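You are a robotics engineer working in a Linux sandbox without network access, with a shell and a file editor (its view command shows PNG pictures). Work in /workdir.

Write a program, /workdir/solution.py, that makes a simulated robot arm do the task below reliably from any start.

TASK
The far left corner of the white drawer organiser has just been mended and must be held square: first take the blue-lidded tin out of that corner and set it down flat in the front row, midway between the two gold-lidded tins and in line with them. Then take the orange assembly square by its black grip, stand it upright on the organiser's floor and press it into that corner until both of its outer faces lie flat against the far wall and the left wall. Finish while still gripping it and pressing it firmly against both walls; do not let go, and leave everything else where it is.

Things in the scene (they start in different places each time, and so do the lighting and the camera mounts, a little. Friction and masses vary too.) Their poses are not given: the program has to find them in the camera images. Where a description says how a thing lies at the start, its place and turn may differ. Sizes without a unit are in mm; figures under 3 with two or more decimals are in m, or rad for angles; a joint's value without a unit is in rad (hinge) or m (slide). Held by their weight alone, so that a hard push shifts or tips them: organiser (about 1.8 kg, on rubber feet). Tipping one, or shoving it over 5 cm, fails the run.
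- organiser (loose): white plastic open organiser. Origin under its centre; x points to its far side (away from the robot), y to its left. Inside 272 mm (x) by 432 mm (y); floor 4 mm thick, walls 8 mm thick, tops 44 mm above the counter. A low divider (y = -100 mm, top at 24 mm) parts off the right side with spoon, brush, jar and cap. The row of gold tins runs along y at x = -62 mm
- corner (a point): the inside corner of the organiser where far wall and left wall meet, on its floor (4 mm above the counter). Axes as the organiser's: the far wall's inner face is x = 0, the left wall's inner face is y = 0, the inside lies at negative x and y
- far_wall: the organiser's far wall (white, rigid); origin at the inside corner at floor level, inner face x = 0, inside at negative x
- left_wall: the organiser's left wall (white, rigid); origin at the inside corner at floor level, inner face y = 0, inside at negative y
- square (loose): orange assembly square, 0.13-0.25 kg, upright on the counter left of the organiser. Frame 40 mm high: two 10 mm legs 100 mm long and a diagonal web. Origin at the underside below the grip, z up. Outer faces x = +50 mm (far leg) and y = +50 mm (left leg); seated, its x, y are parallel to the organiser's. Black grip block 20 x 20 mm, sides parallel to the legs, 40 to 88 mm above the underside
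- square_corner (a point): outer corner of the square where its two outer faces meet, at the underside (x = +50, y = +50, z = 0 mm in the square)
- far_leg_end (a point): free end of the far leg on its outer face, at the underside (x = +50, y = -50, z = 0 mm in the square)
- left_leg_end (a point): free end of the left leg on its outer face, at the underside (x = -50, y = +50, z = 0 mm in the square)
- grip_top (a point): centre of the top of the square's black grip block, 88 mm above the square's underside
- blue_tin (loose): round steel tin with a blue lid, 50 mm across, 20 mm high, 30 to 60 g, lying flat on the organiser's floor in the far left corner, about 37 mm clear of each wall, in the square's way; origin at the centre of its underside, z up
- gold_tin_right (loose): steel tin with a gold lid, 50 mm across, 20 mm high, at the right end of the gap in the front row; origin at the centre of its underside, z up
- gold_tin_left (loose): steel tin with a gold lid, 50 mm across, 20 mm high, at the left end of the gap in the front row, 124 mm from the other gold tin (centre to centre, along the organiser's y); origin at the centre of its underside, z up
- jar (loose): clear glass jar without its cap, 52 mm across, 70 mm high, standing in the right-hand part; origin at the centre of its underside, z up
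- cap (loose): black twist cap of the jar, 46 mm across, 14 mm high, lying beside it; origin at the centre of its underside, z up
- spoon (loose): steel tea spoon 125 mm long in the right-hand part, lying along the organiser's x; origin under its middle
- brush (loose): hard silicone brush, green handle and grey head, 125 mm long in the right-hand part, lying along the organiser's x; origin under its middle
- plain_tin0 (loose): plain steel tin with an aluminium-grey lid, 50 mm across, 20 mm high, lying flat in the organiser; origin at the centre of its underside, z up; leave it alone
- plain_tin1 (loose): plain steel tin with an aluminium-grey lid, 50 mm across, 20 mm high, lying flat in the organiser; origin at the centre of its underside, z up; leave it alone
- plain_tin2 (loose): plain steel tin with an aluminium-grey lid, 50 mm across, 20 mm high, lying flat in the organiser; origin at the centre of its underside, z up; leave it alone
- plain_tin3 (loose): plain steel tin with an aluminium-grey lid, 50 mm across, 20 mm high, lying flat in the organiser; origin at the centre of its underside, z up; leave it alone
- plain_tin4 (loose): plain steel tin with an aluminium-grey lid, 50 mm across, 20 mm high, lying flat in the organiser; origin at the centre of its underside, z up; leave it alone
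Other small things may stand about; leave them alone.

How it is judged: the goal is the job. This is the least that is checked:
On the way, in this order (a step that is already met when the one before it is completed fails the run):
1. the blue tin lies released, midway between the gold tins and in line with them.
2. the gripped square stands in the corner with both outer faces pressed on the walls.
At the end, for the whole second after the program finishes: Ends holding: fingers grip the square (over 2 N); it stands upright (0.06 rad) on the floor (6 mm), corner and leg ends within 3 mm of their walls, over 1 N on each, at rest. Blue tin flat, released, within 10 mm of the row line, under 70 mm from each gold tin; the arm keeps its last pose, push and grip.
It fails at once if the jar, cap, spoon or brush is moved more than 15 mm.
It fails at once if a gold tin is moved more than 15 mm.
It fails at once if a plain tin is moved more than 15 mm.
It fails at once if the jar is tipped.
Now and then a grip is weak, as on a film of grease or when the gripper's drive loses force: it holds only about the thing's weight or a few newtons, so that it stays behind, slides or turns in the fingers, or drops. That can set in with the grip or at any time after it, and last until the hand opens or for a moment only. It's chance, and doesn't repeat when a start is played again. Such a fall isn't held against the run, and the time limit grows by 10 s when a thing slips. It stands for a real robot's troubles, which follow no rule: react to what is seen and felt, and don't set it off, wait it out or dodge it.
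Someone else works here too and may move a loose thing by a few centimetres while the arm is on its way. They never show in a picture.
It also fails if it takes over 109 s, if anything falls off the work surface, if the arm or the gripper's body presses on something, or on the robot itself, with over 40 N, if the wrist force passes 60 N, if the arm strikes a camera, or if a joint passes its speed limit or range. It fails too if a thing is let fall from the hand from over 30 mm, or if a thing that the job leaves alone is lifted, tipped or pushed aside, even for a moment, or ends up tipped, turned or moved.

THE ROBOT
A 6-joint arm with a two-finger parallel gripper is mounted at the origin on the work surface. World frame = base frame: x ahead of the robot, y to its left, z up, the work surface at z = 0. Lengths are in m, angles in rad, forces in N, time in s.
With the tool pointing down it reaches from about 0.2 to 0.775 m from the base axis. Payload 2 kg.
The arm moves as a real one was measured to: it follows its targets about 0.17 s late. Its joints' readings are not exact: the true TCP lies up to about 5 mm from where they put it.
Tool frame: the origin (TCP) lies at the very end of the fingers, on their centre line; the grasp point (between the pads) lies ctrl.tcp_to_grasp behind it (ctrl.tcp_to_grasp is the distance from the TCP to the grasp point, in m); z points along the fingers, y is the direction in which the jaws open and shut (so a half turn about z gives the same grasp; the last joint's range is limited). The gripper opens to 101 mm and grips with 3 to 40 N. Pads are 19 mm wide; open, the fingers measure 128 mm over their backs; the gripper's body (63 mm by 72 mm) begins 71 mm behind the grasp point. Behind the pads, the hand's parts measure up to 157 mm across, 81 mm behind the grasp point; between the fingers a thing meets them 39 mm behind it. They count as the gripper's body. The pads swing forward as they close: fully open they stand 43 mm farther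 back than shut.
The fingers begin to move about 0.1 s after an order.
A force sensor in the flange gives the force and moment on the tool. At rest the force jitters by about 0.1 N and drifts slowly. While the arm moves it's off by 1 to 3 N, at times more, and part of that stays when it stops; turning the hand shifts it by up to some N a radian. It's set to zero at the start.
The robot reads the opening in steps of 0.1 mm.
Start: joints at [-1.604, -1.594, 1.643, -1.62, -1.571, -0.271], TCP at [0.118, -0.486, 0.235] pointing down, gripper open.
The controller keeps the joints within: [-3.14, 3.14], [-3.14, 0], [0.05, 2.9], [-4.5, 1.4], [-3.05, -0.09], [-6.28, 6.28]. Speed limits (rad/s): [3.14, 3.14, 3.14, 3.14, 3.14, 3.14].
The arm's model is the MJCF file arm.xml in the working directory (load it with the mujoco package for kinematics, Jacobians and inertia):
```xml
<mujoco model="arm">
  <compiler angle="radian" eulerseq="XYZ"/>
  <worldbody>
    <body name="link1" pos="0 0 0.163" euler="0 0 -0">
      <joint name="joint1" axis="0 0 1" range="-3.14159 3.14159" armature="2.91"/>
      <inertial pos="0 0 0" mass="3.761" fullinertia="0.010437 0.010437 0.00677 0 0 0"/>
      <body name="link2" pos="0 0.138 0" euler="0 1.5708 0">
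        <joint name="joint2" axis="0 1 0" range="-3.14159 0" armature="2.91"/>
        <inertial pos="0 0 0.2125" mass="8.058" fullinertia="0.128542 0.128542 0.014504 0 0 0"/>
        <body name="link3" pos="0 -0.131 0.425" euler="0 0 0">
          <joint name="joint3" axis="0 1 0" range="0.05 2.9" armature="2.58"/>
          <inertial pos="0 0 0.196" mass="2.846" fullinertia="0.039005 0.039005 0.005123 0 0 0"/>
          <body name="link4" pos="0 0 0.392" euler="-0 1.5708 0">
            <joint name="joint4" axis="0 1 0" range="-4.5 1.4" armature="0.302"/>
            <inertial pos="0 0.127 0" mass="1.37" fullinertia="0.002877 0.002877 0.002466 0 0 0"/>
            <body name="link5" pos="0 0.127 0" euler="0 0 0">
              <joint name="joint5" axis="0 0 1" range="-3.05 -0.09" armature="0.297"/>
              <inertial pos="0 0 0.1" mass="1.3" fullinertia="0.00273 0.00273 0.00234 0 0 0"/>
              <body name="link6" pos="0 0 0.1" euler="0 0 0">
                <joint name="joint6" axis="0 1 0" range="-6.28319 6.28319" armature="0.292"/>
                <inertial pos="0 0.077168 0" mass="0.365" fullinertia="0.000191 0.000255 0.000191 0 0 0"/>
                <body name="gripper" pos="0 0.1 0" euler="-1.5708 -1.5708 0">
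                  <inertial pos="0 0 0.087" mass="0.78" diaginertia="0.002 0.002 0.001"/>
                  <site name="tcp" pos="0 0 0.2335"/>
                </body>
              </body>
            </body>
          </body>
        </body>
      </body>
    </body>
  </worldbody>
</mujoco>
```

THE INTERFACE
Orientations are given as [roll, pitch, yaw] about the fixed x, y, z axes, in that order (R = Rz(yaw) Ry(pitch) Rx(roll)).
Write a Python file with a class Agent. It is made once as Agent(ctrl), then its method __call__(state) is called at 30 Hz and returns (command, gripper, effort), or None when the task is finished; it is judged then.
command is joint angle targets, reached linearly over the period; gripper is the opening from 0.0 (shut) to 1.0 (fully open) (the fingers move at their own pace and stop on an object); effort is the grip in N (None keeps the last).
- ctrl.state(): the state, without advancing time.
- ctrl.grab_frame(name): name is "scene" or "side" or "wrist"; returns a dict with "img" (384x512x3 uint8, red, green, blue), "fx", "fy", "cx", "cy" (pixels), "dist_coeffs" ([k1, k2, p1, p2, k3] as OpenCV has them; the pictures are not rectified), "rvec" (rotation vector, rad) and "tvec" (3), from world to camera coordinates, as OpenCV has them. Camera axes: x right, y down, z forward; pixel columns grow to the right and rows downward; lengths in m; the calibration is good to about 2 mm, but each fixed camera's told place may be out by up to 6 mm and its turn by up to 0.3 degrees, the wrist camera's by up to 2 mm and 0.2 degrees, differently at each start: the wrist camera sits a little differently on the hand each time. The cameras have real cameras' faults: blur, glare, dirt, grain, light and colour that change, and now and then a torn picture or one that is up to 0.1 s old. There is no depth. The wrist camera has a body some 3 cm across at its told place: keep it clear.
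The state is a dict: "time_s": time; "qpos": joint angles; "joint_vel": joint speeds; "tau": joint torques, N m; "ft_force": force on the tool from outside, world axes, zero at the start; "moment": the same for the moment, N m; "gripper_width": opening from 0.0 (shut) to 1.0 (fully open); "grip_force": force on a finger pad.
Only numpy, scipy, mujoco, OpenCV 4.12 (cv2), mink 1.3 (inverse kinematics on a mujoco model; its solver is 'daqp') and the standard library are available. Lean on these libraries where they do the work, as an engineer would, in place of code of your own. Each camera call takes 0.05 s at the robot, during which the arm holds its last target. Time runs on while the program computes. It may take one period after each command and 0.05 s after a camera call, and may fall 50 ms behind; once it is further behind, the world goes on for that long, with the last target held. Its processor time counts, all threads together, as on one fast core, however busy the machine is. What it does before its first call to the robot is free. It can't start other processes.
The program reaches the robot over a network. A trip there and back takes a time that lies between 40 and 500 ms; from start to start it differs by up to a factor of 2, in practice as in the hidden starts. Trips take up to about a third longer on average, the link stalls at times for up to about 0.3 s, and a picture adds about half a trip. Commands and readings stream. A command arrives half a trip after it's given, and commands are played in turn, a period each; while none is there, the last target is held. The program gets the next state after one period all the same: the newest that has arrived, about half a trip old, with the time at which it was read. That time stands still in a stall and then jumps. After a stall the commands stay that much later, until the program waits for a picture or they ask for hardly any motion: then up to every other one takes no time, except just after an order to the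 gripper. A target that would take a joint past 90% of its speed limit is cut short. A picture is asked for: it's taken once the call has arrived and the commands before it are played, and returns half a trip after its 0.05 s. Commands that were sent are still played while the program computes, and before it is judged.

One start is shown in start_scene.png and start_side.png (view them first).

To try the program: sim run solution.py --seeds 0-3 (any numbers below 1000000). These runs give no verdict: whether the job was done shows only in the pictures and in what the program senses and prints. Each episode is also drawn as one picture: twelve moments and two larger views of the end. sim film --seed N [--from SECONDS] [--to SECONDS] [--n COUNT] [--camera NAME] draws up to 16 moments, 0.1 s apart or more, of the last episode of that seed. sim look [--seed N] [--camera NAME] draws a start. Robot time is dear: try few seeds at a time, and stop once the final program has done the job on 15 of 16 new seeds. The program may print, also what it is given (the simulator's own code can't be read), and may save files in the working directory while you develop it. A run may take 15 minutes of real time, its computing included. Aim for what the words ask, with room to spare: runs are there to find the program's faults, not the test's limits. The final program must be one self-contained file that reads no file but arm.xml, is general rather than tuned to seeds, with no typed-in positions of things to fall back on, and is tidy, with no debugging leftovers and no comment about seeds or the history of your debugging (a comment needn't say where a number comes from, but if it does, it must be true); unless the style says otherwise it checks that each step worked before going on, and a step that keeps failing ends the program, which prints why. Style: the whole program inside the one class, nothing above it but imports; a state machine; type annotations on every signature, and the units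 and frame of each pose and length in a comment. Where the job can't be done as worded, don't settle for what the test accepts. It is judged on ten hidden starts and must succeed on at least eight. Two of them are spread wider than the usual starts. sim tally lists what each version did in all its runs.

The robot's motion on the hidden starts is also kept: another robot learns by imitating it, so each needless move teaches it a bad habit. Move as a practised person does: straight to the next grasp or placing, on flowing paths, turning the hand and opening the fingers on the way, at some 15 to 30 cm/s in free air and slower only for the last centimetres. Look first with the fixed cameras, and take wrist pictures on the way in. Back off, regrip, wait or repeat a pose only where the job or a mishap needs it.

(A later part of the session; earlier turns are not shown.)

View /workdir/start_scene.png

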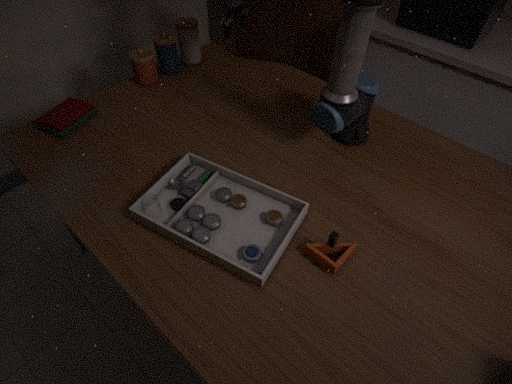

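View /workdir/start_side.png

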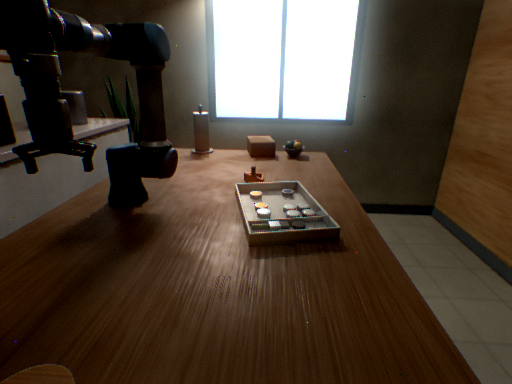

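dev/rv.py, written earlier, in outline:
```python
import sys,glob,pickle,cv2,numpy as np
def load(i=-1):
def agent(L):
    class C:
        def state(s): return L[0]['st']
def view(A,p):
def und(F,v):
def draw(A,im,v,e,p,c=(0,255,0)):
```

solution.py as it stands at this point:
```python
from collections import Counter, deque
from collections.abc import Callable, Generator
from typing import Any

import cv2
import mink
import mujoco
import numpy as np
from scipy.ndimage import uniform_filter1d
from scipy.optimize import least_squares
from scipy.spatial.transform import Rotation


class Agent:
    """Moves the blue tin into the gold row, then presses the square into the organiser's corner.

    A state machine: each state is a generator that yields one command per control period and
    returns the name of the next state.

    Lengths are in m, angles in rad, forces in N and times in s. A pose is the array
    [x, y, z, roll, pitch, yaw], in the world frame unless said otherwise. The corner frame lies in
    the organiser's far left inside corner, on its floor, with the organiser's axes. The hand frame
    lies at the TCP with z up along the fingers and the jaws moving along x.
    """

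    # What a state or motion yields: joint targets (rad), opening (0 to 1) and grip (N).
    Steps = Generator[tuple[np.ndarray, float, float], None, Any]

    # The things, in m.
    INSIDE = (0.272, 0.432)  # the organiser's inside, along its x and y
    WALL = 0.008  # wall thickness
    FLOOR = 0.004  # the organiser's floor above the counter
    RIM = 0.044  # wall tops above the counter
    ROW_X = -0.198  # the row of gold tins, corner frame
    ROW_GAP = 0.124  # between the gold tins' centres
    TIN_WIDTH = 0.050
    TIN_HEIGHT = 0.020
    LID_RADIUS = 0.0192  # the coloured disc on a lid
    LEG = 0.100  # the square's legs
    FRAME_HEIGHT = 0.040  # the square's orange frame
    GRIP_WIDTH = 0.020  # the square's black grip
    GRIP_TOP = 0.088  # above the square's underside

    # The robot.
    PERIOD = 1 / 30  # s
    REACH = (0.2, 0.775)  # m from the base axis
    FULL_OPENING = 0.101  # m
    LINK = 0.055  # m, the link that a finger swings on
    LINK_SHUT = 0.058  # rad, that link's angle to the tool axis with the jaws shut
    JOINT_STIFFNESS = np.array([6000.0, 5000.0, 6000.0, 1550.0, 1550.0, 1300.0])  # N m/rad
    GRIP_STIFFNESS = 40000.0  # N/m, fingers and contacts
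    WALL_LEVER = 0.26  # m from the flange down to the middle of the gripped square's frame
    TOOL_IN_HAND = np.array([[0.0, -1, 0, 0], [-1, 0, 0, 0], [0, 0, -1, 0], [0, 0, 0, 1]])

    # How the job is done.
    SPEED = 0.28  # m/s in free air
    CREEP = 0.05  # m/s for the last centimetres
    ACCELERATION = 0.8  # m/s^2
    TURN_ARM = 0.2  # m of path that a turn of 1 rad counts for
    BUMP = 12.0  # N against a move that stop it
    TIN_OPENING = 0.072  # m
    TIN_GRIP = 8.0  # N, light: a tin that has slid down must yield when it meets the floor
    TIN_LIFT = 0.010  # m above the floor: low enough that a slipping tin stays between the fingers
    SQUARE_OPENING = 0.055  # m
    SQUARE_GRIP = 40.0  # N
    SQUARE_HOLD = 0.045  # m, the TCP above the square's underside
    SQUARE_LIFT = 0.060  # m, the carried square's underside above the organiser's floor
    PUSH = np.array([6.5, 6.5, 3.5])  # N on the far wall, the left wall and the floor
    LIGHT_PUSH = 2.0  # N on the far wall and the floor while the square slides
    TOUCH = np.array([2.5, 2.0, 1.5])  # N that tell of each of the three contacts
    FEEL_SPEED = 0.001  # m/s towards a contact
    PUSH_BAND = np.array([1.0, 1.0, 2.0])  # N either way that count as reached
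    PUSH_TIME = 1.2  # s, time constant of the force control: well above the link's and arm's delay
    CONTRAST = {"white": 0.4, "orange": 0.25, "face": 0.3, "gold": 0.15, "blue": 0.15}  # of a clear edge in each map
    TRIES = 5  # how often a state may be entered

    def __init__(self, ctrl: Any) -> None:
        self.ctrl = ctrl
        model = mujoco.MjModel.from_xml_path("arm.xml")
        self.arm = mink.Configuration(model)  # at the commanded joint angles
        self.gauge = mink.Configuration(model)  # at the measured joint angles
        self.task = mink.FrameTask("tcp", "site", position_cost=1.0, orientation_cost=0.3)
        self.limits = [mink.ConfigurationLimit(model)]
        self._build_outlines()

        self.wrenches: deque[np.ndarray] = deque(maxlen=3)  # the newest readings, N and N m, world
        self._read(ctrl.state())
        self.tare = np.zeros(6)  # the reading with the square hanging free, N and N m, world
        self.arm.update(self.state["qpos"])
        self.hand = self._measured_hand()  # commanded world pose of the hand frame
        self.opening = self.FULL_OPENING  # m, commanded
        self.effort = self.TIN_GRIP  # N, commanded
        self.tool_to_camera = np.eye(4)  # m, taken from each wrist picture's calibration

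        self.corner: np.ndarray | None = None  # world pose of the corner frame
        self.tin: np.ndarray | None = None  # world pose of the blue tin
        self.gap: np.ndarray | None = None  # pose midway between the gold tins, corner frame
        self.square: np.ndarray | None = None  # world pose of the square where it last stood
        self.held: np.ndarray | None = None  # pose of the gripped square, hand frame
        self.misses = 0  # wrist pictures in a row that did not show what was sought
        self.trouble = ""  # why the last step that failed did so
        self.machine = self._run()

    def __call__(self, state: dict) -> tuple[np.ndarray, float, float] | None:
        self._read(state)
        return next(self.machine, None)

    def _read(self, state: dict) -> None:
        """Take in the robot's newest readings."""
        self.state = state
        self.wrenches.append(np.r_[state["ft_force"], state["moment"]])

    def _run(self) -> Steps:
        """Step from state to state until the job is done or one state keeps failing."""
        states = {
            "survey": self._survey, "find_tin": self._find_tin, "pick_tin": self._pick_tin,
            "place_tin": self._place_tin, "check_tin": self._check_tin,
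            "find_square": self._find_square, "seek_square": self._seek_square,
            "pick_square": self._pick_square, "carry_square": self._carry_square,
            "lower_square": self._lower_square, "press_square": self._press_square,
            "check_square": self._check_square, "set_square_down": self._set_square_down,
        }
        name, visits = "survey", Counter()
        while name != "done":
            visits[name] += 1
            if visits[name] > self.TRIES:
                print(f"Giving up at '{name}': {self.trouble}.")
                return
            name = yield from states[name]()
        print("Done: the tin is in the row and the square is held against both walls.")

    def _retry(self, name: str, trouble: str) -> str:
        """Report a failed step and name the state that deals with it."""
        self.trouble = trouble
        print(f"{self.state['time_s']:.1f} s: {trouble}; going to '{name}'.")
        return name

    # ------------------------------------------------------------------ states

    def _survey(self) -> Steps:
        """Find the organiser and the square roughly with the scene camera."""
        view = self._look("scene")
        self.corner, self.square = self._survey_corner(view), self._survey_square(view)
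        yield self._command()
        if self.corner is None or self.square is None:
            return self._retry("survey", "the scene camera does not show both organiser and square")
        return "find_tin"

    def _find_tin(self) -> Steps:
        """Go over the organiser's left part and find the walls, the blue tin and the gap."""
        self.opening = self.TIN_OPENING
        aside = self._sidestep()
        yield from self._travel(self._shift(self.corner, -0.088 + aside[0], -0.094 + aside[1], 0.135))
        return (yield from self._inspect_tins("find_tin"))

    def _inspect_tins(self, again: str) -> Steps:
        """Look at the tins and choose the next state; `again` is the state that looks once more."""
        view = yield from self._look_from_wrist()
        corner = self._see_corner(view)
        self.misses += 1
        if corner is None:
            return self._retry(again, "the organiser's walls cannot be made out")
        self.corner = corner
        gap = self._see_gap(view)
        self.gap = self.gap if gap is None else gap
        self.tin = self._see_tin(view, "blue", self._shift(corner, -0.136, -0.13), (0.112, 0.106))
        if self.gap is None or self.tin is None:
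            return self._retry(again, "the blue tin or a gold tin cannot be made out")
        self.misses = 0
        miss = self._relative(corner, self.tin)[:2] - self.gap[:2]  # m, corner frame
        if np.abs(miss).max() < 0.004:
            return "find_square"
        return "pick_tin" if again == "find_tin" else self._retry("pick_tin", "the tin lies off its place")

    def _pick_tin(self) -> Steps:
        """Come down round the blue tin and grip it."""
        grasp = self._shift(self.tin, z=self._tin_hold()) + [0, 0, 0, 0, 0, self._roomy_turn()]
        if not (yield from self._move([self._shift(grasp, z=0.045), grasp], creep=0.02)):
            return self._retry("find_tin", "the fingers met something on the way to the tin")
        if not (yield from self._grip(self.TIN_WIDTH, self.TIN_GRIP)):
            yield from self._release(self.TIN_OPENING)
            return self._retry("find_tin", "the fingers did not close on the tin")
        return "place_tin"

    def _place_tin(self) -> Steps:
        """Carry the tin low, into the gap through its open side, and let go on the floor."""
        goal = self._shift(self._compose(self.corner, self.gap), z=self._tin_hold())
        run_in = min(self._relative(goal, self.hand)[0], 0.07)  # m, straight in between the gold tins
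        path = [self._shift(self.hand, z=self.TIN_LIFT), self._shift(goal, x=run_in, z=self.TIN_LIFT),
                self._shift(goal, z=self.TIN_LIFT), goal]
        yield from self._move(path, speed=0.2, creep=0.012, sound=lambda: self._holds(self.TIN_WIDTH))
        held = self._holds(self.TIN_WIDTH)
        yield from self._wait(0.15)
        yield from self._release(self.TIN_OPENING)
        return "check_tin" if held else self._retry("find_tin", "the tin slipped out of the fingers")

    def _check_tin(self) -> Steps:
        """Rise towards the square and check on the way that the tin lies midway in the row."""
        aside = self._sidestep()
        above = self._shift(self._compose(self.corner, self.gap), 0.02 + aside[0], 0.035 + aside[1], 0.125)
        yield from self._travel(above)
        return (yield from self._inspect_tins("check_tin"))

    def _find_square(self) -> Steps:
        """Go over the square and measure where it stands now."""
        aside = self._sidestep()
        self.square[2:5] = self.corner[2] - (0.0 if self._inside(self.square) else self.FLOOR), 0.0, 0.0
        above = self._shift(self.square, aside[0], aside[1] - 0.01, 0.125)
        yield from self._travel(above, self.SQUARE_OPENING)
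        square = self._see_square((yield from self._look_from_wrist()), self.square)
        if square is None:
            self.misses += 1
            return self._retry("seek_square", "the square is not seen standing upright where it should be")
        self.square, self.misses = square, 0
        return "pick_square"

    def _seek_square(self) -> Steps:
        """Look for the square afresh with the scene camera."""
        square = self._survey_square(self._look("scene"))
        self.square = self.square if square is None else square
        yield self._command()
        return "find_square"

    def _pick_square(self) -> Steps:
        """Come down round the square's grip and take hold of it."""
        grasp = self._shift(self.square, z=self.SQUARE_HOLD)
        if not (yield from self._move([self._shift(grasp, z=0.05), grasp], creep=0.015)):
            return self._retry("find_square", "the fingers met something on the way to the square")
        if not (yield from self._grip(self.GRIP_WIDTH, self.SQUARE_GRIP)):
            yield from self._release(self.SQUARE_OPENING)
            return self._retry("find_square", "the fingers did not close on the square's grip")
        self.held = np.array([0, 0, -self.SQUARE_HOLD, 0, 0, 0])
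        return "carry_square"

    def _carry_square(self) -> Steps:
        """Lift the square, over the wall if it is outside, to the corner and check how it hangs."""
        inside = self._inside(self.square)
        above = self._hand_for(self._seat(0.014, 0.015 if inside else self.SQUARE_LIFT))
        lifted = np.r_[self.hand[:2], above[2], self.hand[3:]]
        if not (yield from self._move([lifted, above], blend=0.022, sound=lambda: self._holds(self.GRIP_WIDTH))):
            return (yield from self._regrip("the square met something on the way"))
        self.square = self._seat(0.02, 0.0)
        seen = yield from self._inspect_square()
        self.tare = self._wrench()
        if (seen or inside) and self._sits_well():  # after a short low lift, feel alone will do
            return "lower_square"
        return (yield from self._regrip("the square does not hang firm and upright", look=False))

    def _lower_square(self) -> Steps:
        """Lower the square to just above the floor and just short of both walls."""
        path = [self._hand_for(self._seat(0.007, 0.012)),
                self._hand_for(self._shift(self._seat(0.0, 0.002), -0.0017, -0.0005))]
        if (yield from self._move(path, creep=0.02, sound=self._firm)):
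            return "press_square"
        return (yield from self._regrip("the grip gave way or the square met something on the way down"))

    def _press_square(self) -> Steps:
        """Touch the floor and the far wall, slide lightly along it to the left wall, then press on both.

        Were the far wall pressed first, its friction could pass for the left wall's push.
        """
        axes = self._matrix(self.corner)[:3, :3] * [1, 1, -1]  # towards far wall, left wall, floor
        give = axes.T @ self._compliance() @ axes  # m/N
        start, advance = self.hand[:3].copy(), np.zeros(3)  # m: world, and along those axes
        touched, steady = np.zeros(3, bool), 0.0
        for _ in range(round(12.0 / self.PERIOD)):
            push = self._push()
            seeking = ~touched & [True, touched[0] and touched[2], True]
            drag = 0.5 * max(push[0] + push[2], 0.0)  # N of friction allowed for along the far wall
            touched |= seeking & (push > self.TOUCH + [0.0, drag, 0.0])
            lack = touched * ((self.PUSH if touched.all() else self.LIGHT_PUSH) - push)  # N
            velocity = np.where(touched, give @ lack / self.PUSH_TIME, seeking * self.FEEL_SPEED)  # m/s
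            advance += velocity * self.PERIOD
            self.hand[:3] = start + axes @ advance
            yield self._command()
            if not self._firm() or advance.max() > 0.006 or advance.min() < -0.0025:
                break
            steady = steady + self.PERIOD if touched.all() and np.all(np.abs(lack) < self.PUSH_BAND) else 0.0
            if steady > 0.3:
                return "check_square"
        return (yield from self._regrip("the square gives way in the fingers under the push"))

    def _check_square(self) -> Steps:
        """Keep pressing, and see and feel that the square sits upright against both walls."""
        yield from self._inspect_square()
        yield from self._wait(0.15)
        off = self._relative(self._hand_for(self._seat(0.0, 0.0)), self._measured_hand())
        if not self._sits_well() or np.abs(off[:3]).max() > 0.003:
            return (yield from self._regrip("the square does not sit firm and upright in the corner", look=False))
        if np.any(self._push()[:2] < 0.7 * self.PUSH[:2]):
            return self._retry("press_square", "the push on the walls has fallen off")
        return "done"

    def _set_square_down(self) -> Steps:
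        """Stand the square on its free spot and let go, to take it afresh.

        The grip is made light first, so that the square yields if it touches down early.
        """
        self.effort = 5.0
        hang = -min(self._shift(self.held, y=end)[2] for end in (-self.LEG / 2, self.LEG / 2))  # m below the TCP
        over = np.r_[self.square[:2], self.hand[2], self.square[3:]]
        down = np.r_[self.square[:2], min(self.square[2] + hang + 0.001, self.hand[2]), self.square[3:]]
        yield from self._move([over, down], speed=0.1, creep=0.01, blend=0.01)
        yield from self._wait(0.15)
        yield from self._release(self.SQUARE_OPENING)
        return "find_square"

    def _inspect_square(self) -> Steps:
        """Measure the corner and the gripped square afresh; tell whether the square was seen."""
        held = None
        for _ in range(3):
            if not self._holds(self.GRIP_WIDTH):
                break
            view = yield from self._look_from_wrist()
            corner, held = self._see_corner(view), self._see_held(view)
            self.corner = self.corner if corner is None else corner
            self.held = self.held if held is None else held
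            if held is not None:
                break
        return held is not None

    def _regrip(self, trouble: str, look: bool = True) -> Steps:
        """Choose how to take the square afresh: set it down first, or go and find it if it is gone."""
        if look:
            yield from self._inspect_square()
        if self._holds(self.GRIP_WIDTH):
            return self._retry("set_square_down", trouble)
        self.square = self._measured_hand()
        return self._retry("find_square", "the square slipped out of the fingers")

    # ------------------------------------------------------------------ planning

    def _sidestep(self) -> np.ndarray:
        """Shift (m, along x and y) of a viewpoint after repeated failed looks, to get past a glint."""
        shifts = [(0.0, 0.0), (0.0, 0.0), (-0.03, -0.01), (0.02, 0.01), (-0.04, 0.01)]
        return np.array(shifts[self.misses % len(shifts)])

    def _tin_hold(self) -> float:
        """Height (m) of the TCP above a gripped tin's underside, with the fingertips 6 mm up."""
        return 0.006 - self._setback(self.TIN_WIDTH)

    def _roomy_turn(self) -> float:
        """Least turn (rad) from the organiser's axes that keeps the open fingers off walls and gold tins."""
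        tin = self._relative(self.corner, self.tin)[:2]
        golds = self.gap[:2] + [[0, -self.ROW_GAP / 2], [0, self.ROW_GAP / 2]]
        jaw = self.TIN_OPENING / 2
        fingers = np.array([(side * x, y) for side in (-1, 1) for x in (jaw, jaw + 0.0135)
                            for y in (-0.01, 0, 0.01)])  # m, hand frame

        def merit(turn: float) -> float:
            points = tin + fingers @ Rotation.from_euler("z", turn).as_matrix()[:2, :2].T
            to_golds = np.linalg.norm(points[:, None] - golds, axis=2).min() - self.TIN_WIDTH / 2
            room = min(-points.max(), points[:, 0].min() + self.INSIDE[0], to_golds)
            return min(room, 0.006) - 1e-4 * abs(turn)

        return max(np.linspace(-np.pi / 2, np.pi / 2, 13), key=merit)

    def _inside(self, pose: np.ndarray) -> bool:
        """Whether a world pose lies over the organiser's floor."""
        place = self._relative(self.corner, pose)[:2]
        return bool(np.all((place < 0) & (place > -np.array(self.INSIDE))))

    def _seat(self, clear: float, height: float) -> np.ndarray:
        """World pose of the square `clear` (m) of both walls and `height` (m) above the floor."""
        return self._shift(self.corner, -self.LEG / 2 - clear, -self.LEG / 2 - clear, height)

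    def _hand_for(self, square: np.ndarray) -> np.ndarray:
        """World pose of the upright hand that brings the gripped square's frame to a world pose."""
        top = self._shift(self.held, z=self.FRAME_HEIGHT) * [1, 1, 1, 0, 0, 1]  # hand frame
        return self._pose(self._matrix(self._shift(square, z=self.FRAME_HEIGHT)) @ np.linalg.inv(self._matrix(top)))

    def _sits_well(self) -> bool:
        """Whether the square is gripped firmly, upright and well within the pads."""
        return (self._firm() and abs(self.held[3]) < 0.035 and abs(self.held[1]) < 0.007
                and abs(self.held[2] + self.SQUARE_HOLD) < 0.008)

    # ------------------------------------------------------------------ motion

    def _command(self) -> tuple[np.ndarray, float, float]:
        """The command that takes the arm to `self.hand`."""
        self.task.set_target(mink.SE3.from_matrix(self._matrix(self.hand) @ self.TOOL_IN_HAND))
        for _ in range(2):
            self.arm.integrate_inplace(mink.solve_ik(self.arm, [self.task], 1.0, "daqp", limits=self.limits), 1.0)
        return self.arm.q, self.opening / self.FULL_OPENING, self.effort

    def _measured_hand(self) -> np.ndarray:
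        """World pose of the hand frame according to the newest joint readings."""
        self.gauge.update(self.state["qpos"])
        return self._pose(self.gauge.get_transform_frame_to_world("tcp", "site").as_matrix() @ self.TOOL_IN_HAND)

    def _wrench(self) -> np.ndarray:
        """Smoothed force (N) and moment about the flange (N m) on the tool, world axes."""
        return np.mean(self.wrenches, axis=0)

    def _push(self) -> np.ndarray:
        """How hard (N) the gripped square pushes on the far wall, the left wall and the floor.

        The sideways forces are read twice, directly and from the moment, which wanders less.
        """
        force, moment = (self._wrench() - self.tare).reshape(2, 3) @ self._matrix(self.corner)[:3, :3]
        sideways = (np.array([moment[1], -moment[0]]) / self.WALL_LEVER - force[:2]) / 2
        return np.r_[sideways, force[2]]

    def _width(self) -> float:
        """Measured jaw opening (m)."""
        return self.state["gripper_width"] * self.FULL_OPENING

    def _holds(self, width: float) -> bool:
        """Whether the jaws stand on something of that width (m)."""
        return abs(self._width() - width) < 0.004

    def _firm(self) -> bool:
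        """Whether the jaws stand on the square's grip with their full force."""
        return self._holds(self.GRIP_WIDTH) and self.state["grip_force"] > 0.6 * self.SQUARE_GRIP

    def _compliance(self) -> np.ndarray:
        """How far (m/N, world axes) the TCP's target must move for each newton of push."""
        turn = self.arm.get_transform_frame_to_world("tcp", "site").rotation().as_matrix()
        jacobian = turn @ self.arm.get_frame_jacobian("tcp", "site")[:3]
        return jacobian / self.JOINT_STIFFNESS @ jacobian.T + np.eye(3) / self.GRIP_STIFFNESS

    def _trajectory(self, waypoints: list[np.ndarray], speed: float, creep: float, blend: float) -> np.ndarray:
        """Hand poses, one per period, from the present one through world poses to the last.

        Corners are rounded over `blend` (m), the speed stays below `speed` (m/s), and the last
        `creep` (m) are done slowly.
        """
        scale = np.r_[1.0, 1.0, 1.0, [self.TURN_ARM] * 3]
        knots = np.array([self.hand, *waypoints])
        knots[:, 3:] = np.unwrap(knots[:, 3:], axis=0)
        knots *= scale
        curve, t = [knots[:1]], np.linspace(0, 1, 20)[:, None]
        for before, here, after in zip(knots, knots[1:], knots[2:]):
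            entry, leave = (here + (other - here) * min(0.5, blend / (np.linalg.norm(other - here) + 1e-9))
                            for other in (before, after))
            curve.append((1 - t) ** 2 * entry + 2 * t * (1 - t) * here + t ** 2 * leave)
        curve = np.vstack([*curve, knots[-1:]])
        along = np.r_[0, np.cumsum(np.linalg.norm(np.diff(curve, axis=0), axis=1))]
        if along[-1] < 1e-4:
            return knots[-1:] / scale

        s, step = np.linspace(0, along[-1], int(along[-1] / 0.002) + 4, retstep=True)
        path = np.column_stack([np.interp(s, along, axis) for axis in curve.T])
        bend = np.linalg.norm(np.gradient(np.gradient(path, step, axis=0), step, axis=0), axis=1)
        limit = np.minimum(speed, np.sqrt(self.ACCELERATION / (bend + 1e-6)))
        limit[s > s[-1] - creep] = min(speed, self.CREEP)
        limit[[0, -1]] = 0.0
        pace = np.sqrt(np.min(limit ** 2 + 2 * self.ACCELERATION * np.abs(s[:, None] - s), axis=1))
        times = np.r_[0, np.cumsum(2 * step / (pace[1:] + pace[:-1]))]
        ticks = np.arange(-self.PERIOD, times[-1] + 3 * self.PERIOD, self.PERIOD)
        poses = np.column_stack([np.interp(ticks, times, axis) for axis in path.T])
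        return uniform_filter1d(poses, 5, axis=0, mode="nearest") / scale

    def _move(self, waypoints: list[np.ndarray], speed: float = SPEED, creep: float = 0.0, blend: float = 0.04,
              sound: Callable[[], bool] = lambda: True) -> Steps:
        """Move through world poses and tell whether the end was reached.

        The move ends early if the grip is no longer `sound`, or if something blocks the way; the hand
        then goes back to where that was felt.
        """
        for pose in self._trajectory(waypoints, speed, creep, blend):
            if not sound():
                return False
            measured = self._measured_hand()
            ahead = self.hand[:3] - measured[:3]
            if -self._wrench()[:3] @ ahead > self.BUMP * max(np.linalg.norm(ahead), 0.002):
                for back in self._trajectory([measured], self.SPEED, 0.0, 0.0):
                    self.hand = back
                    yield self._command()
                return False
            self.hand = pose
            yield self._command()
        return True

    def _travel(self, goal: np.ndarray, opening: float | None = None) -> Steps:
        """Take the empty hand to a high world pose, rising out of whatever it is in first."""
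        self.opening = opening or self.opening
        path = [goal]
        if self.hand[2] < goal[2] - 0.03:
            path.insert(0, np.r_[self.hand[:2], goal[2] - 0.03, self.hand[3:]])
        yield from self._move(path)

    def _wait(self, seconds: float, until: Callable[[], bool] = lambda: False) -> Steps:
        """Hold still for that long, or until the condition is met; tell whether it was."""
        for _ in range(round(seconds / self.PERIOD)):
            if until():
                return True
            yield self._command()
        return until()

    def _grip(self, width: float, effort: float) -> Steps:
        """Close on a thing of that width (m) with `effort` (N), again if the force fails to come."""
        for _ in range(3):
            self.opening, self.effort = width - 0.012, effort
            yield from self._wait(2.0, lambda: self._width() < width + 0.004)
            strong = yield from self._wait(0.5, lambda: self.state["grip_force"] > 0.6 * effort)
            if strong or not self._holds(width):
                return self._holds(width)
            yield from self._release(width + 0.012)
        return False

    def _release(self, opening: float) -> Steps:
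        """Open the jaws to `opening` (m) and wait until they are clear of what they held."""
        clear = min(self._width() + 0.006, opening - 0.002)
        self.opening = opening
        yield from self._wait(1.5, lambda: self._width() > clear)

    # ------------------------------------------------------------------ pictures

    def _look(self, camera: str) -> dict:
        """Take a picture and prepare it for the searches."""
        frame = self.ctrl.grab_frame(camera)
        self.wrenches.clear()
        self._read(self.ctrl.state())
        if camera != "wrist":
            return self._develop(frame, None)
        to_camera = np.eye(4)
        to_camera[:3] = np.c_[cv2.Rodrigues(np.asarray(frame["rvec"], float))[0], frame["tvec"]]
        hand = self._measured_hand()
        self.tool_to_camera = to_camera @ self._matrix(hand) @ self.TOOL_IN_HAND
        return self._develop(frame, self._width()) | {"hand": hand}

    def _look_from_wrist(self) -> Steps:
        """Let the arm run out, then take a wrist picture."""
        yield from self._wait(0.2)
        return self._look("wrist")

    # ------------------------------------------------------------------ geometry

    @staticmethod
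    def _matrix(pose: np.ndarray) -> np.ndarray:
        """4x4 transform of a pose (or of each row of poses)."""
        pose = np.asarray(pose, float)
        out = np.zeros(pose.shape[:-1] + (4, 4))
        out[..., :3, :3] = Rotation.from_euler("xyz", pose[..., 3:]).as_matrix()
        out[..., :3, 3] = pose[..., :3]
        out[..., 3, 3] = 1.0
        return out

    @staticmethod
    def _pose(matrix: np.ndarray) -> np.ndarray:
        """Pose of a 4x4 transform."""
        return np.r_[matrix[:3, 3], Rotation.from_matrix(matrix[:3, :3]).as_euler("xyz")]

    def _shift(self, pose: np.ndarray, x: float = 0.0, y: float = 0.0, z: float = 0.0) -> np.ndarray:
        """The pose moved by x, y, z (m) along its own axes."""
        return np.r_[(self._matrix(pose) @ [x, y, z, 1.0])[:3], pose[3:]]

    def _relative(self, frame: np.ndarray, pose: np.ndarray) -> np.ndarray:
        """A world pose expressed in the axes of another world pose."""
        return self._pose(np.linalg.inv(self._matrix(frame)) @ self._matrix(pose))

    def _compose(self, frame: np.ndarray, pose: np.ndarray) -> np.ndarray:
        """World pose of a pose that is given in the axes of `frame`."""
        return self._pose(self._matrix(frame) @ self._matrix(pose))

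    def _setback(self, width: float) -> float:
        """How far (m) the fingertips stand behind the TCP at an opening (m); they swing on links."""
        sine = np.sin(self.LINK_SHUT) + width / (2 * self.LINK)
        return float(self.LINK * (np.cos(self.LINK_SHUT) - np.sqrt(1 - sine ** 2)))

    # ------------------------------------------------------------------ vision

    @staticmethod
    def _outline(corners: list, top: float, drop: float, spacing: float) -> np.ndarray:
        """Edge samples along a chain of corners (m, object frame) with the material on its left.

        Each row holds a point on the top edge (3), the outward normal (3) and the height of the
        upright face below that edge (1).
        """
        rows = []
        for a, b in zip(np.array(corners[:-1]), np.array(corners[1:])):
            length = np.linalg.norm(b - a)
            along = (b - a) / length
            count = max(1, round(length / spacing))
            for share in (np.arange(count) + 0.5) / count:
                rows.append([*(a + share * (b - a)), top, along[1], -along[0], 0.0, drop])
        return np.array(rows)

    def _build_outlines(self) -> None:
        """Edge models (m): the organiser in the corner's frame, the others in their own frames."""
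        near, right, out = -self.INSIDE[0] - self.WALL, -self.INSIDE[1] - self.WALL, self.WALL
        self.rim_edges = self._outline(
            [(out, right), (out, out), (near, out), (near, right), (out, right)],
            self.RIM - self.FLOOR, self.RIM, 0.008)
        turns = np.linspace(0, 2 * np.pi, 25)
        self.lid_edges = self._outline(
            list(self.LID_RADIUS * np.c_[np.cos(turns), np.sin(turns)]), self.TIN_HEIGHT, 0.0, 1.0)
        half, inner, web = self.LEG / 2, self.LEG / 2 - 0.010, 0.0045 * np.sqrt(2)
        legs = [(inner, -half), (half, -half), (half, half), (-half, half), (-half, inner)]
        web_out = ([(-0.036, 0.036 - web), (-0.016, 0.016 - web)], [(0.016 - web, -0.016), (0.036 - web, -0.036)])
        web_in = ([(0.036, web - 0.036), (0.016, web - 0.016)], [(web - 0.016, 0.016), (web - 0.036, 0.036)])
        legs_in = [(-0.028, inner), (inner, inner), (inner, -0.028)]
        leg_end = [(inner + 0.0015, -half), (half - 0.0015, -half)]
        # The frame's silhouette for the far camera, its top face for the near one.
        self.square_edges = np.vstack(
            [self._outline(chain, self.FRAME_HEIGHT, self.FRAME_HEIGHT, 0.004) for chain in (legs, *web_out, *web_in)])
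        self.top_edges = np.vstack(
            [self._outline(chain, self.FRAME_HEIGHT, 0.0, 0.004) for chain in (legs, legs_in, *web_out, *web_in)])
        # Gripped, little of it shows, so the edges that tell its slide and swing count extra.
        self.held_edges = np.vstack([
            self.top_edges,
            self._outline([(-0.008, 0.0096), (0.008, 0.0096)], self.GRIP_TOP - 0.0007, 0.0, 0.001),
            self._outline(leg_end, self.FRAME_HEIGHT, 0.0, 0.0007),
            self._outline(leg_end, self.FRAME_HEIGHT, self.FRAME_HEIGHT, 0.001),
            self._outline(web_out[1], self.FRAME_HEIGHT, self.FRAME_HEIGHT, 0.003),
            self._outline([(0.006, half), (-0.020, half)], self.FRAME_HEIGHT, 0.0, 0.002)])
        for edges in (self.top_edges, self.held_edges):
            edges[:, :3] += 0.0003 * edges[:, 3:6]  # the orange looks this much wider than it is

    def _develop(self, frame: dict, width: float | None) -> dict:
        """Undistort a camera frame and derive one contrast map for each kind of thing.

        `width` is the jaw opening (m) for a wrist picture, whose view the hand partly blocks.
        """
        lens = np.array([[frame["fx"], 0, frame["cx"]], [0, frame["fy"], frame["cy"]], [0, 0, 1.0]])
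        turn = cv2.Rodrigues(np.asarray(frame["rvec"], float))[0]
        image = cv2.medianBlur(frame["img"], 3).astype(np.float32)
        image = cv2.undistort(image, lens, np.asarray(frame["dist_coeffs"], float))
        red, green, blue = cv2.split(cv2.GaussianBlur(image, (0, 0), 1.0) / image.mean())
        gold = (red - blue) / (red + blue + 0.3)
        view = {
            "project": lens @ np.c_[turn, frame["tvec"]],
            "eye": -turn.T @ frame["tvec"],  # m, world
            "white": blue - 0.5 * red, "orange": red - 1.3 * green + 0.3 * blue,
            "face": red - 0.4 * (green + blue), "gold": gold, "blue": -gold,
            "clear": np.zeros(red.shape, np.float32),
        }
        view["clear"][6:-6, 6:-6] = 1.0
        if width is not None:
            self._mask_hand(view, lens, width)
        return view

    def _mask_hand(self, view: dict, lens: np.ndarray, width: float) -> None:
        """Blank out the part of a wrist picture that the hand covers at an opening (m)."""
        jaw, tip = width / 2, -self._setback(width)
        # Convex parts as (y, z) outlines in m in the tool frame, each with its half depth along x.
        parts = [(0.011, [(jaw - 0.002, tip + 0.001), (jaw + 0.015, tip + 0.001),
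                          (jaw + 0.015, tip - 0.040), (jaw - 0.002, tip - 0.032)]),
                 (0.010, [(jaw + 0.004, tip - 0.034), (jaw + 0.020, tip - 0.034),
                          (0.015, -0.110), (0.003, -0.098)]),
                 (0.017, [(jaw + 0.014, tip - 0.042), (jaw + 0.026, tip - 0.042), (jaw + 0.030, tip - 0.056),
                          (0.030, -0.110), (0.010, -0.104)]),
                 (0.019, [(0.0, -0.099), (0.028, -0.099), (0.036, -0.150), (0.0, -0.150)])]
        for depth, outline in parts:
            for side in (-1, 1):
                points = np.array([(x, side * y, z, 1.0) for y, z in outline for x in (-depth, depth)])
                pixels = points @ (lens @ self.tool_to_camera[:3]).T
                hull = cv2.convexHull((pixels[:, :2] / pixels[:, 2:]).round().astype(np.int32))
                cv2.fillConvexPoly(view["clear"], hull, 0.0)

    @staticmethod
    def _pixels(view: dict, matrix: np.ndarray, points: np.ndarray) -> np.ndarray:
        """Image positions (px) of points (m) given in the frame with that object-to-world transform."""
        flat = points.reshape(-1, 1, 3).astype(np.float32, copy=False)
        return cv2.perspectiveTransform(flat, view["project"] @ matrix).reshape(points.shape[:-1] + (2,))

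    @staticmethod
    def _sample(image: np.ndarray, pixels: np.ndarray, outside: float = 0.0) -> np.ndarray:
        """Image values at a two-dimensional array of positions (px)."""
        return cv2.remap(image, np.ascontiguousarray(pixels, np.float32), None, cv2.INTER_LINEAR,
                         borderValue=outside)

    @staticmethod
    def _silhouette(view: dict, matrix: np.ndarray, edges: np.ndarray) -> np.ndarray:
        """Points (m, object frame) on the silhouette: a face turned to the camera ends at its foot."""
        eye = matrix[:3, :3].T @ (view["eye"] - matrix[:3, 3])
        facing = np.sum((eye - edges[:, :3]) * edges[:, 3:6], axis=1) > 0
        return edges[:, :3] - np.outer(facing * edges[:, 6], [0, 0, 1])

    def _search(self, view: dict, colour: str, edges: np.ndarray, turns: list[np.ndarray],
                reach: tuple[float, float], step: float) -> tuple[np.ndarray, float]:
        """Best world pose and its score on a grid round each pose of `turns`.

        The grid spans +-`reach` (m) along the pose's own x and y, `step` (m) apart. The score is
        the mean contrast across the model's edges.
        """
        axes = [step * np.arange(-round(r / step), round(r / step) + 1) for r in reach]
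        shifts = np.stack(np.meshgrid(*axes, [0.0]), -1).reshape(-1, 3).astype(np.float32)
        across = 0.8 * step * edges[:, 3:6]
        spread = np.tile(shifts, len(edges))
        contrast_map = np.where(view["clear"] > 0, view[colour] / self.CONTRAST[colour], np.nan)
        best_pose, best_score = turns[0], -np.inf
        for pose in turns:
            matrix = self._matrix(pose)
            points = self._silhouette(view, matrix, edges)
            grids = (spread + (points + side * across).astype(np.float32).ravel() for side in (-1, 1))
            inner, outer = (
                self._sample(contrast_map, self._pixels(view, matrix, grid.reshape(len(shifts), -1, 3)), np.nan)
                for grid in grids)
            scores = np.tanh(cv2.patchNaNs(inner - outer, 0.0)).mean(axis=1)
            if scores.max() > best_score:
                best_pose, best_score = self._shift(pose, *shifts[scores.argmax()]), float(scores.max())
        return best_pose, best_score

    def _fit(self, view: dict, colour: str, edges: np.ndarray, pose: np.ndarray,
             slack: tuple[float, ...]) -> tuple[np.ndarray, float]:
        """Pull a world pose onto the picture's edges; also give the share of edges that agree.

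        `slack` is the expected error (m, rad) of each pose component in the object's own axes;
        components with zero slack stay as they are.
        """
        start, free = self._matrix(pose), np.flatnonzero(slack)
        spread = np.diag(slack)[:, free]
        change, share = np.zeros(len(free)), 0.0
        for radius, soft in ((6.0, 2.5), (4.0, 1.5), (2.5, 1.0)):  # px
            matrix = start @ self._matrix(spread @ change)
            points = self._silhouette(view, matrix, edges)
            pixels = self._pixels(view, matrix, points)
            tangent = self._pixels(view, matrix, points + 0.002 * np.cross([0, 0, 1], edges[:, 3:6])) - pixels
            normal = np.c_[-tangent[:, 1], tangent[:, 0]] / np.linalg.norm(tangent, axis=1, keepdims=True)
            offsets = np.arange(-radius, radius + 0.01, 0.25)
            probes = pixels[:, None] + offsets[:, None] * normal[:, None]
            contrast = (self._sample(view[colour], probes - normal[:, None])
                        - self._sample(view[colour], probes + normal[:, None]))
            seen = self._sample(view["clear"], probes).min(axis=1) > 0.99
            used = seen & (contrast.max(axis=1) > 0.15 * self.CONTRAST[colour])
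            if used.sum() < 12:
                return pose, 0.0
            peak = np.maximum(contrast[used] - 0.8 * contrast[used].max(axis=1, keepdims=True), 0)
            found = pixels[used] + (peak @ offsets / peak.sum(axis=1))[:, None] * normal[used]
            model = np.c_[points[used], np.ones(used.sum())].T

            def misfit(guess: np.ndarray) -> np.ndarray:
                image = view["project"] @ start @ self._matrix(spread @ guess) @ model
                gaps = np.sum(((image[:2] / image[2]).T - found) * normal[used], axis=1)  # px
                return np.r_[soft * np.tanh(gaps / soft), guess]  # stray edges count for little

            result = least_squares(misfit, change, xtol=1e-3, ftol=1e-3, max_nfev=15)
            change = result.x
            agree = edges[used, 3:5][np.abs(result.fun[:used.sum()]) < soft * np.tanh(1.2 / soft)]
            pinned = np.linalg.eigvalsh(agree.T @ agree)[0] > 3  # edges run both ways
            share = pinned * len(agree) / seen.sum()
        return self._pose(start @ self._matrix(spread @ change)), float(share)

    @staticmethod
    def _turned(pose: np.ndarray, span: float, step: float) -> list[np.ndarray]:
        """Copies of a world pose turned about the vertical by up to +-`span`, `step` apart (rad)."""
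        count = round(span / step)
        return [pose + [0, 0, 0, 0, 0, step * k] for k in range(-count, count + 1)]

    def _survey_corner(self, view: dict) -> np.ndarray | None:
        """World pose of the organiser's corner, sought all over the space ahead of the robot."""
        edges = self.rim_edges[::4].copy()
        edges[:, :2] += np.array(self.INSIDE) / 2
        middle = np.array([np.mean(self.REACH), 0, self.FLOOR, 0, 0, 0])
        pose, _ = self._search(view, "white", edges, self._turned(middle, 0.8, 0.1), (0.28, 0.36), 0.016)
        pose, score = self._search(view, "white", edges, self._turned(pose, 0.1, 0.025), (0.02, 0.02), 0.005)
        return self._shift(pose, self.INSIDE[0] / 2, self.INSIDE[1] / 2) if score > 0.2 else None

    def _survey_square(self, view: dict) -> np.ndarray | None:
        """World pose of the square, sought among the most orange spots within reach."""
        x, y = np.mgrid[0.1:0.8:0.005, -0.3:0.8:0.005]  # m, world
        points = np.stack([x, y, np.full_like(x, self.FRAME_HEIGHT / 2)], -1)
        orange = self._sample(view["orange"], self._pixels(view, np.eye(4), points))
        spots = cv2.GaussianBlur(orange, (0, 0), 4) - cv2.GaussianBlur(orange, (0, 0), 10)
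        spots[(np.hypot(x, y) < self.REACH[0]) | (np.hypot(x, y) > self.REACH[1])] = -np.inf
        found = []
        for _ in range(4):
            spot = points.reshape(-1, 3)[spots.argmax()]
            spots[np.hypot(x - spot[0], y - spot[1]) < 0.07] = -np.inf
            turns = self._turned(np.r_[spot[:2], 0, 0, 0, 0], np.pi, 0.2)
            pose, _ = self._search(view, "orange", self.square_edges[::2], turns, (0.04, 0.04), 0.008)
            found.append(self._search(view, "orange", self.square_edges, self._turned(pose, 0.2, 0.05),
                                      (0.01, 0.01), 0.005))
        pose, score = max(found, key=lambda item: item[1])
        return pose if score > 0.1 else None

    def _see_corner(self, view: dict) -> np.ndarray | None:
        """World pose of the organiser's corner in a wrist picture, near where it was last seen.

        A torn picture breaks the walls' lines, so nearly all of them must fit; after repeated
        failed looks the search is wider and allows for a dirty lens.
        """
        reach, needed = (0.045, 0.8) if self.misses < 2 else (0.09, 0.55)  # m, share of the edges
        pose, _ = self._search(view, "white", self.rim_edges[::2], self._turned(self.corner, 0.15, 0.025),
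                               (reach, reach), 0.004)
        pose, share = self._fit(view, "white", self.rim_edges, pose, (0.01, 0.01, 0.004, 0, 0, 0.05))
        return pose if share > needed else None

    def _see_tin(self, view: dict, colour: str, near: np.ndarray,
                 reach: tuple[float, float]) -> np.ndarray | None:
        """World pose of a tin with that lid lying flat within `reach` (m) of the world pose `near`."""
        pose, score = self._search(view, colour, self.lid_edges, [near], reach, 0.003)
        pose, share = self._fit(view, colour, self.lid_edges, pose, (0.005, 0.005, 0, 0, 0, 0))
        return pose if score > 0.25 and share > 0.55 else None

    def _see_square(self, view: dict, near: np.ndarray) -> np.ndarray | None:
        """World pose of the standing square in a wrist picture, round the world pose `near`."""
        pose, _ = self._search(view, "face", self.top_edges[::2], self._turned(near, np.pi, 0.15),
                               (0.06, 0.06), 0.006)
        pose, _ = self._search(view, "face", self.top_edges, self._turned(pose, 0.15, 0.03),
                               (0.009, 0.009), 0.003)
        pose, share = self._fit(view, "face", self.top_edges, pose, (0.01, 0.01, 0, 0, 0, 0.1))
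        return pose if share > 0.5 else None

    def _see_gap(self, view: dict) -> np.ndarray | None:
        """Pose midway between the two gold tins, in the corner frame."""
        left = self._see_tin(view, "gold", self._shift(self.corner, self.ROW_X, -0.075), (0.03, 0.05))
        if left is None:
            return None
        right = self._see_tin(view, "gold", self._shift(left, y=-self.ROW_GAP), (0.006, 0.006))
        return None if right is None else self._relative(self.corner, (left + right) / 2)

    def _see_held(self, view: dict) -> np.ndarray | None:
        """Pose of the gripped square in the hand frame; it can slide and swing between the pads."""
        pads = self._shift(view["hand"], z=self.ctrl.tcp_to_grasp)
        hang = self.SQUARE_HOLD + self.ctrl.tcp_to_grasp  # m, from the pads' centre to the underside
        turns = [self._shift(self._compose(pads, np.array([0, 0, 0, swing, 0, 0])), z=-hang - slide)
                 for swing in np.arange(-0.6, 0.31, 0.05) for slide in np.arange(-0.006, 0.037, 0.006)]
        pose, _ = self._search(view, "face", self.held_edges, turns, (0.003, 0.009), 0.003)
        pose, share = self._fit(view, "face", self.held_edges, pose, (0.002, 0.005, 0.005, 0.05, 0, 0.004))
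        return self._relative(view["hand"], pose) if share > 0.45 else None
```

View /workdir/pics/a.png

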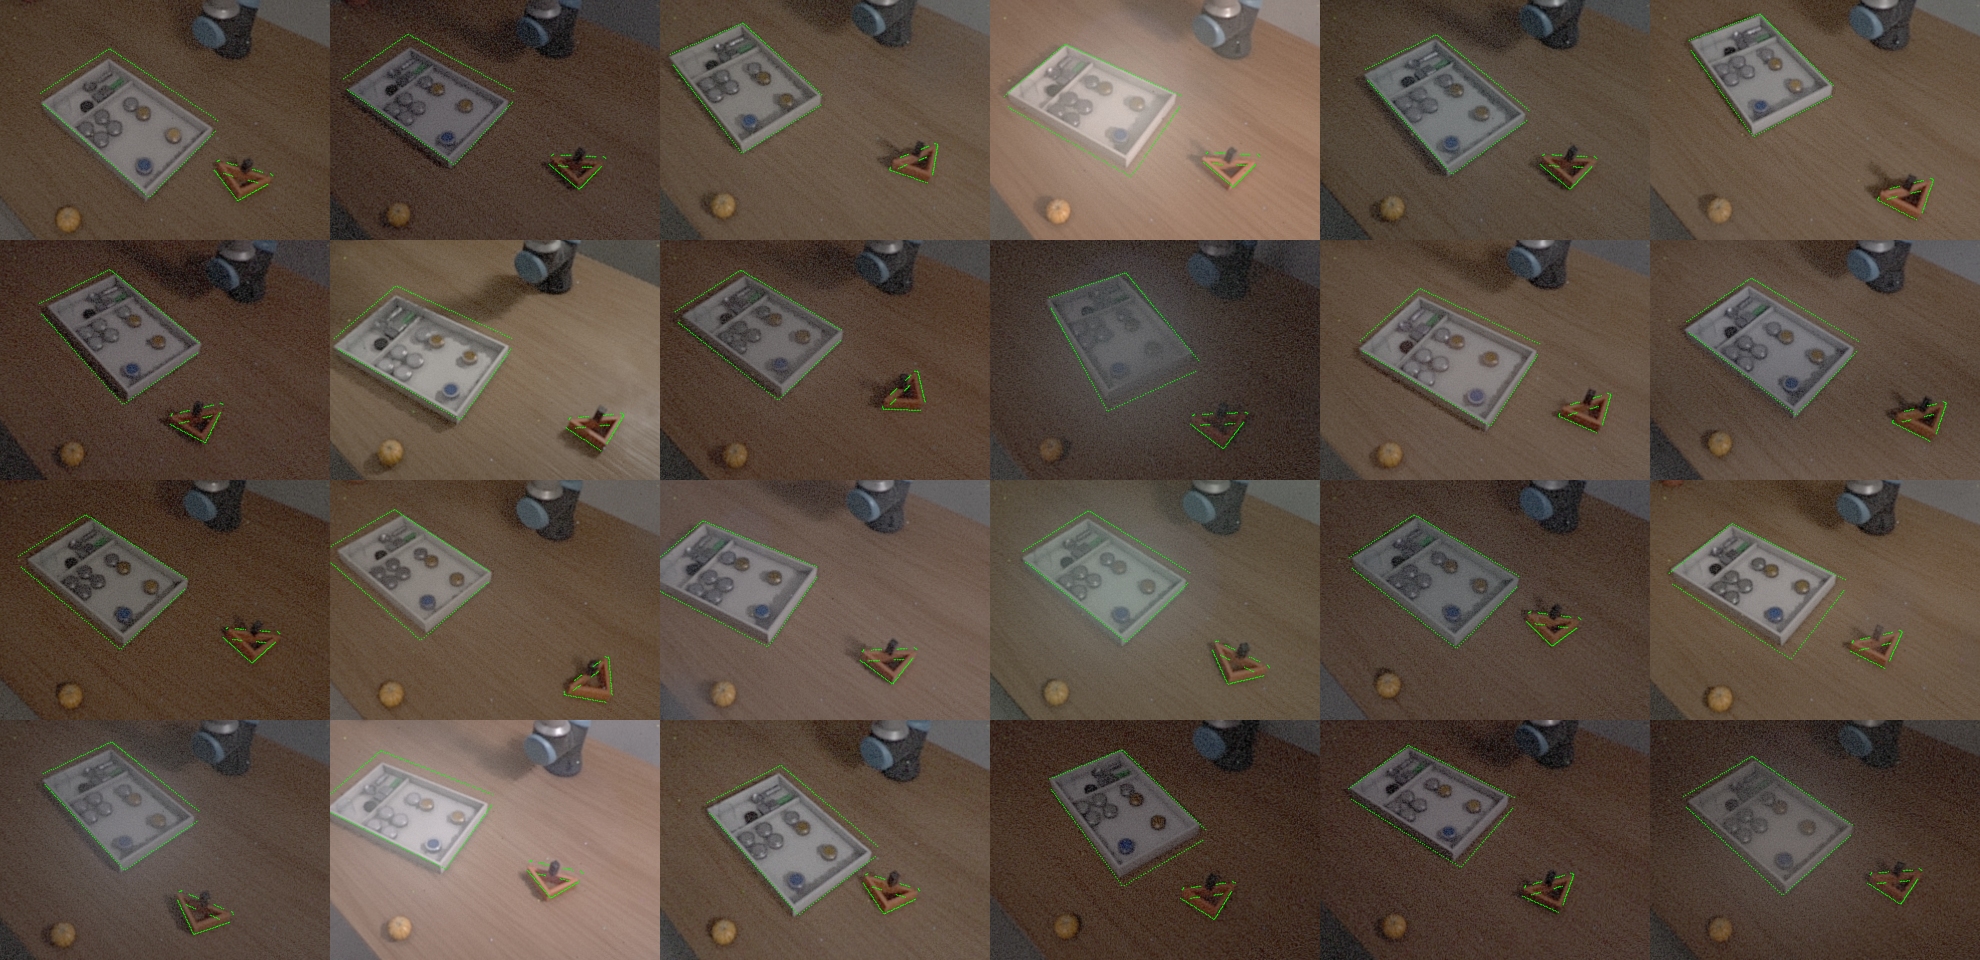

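```bash
cd /workdir; ls data/r_*; python - <<'E'
import sys; sys.path.insert(0,'dev')
from rv import *
for f,t in(('r_1799220295743_659',9.8),('r_1799220933773_666',10.3),('r_1799220932695_681',10.3)):
    L,P=load('data/%s.pkl'%f); A=agent(L); sq=P[1]['square']; tp=[p['st']['time_s'] for p in P if p['name']=='find_square']
    for dt in(-.05,.05):
        l=min(L,key=lambda l:abs(l['st']['time_s']-t-dt)); A.state=l['st']; d=A._measured_hand()[:3]-sq[:3]; print(f,d*1e3,round(np.linalg.norm(d)*1e3),'picture at',tp)
E
```

```text
data/r_1799219167179.pkl
data/r_1799219371017.pkl
data/r_1799219640982.pkl
data/r_1799219641206.pkl
data/r_1799220295743_659.pkl
data/r_1799220430654_602.pkl
data/r_1799220931137_658.pkl
data/r_1799220932695_681.pkl
data/r_1799220933773_666.pkl
data/r_1799220934192_683.pkl
data/r_1799221060236_689.pkl
data/r_1799221142050_742.pkl
data/r_1799221288053_1049.pkl
r_1799220295743_659 [  20.85 -164.28  126.35] 208 picture at [10.7333]
r_1799220295743_659 [  16.78 -136.72  126.14] 187 picture at [10.7333]
r_1799220933773_666 [   7.54 -159.18  126.8 ] 204 picture at [11.2417]
r_1799220933773_666 [   5.88 -133.12  126.52] 184 picture at [11.2417]
r_1799220932695_681 [  -5.93 -170.27  126.71] 212 picture at [11.2667]
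r_1799220932695_681 [  -4.51 -142.79  126.41] 191 picture at [11.2667]
```

```bash
cd /workdir; python - <<'E'
s=open('solution.py').read()
def rep(a,b):
    global s
    assert a in s,a
    s=s.replace(a,b)
rep('if score > 0.2 else None','if score > 0.12 else None')
rep('(-0.03, -0.01), (0.02, 0.01), (-0.04, 0.01)]','(-0.03, -0.02), (0.02, 0.01), (-0.04, -0.01)]')
rep('''        self.opening = self.TIN_OPENING
        aside = self._sidestep()
        yield from self._travel(self._shift(self.corner, -0.088 + aside[0], -0.094 + aside[1], 0.135))
''','''        aside = self._sidestep()
        above = self._shift(self.corner, -0.088 + aside[0], -0.094 + aside[1], 0.135)  # m, corner frame
        yield from self._travel(above, self.TIN_OPENING)
''')
rep('''        above = self._shift(self._compose(self.corner, self.gap), 0.02 + aside[0], 0.035 + aside[1], 0.125)
        yield from self._travel(above)
''','''        gap = self._compose(self.corner, self.gap)
        above = self._shift(gap, 0.02 + aside[0], 0.035 + aside[1], 0.125)  # m from the gap, organiser's axes
        yield from self._travel(above, self.TIN_OPENING)
''')
rep('aside[1] - 0.01, 0.125)\n',"aside[1] - 0.01, 0.125)  # m, square's frame\n")
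rep('''goal: np.ndarray, opening: float | None = None) -> Steps:
        """Take the empty hand to a high world pose, rising out of whatever it is in first."""
        self.opening = opening or self.opening
''','''goal: np.ndarray, opening: float) -> Steps:
        """Take the empty hand to a high world pose, rising clear first and setting the opening (m)."""
        self.opening = opening
''')
rep('''        self.tin = self._see_tin(view, "blue", self._shift(corner, -0.136, -0.13), (0.112, 0.106))
''','''        middle, reach = (-0.136, -0.13), (0.112, 0.106)  # m, corner frame: the floor's left part
        self.tin = self._see_tin(view, "blue", self._shift(corner, *middle), reach)
''')
rep('''        path = [self._hand_for(self._seat(0.007, 0.012)),
                self._hand_for(self._shift(self._seat(0.0, 0.002), -0.0017, -0.0005))]
''','''        short = self._shift(self._seat(0.0, 0.0), -0.0017, -0.0005, 0.002)  # m from the seat, organiser's axes
        path = [self._hand_for(self._seat(0.007, 0.012)), self._hand_for(short)]
''')
rep('''        off = self._relative(self._hand_for(self._seat(0.0, 0.0)), self._measured_hand())
''','''        off = self._relative(self._hand_for(self._seat(0.0, 0.0)), self._measured_hand())  # from the seated pose
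''')
rep('''        """4x4 transform of a pose (or of each row of poses)."""
        pose = np.asarray(pose, float)
        out = np.zeros(pose.shape[:-1] + (4, 4))
        out[..., :3, :3] = Rotation.from_euler("xyz", pose[..., 3:]).as_matrix()
        out[..., :3, 3] = pose[..., :3]
        out[..., 3, 3] = 1.0
''','''        """4x4 transform of a pose."""
        out = np.eye(4)
        out[:3, :3] = Rotation.from_euler("xyz", pose[3:]).as_matrix()
        out[:3, 3] = pose[:3]
''')
rep('''        """Close on a thing of that width (m) with `effort` (N), again if the force fails to come."""''','''        """Close on a thing of that width (m) with `effort` (N) and tell whether it is held firmly.

        If the jaws reach the thing but the force fails to come, they open a little and close again.
        """''')
rep('''The move ends early if the grip is no longer `sound`, or if something blocks the way; the hand
        then goes back to where that was felt.''','''The move ends early if the grip is no longer `sound` or if something blocks the way. A blocked
        hand goes back to where the block was felt.''')
rep('''                 for swing in np.arange(-0.6, 0.31, 0.05) for slide in np.arange(-0.006, 0.037, 0.006)]
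''','''                 for swing in np.arange(-0.6, 0.31, 0.05) for slide in np.arange(-0.006, 0.037, 0.006)]  # rad, m
''')
rep('''    CONTRAST = {"white": 0.4, "orange": 0.25, "face": 0.3, "gold": 0.15, "blue": 0.15}  # of a clear edge in each map
''','''    CONTRAST = {"white": 0.4, "orange": 0.25, "face": 0.3, "gold": 0.15, "blue": 0.15}  # of a clear edge, per map
''')
open('solution.py','w').write(s)
E
awk 'length>120' solution.py; wc -l solution.py; md5sum solution.py; sim run solution.py --seeds 1000-1003
```

```text
816 solution.py
61f3f778e49aeba88c59255bfd365e4c  solution.py
seed 1000: ran (26.17 s, 0.18 s of it while the program computed)
  peaks (forces smoothed over 0.04 s; joint_speed as a share of its limit): {'wrist_N': 7.69, 'joint_speed': 0.22}; upsets: ['square was moved 30 mm at 10.2 s']
  printed:
    Done: the tin is in the row and the square is held against both walls.
seed 1001: ran (25.99 s, 0.32 s of it while the program computed)
  peaks (forces smoothed over 0.04 s; joint_speed as a share of its limit): {'wrist_N': 7.86, 'joint_speed': 0.31}; upsets: ['square was moved 31 mm at 10.7 s']
  printed:
    Done: the tin is in the row and the square is held against both walls.
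seed 1002: ran (33.23 s, 0.38 s of it while the program computed)
  peaks (forces smoothed over 0.04 s; joint_speed as a share of its limit): {'wrist_N': 9.54, 'joint_speed': 0.31}
  printed:
    11.2 s: the square is not seen standing upright where it should be; going to 'seek_square'.
    12.4 s: the square is not seen standing upright where it should be; going to 'seek_square'.
    13.9 s: the square is not seen standing upright where it should be; going to 'seek_square'.
    19.5 s: the square does not hang firm and upright; going to 'set_square_down'.
    Done: the tin is in the row and the square is held against both walls.
seed 1003: ran (28.22 s, 0.33 s of it while the program computed)
  peaks (forces smoothed over 0.04 s; joint_speed as a share of its limit): {'wrist_N': 7.7, 'joint_speed': 0.25}; upsets: ['square was moved 34 mm at 11.9 s']
  printed:
    3.5 s: the blue tin or a gold tin cannot be made out; going to 'find_tin'.
    4.4 s: the blue tin or a gold tin cannot be made out; going to 'find_tin'.
    Done: the tin is in the row and the square is held against both walls.
seed 1000 drawn, picture: /workdir/pics/film_26_1000.png
seed 1001 drawn, picture: /workdir/pics/film_26_1001.png
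seed 1002 drawn, picture: /workdir/pics/film_26_1002.png
seed 1003 drawn, picture: /workdir/pics/film_26_1003.png
4 run
```

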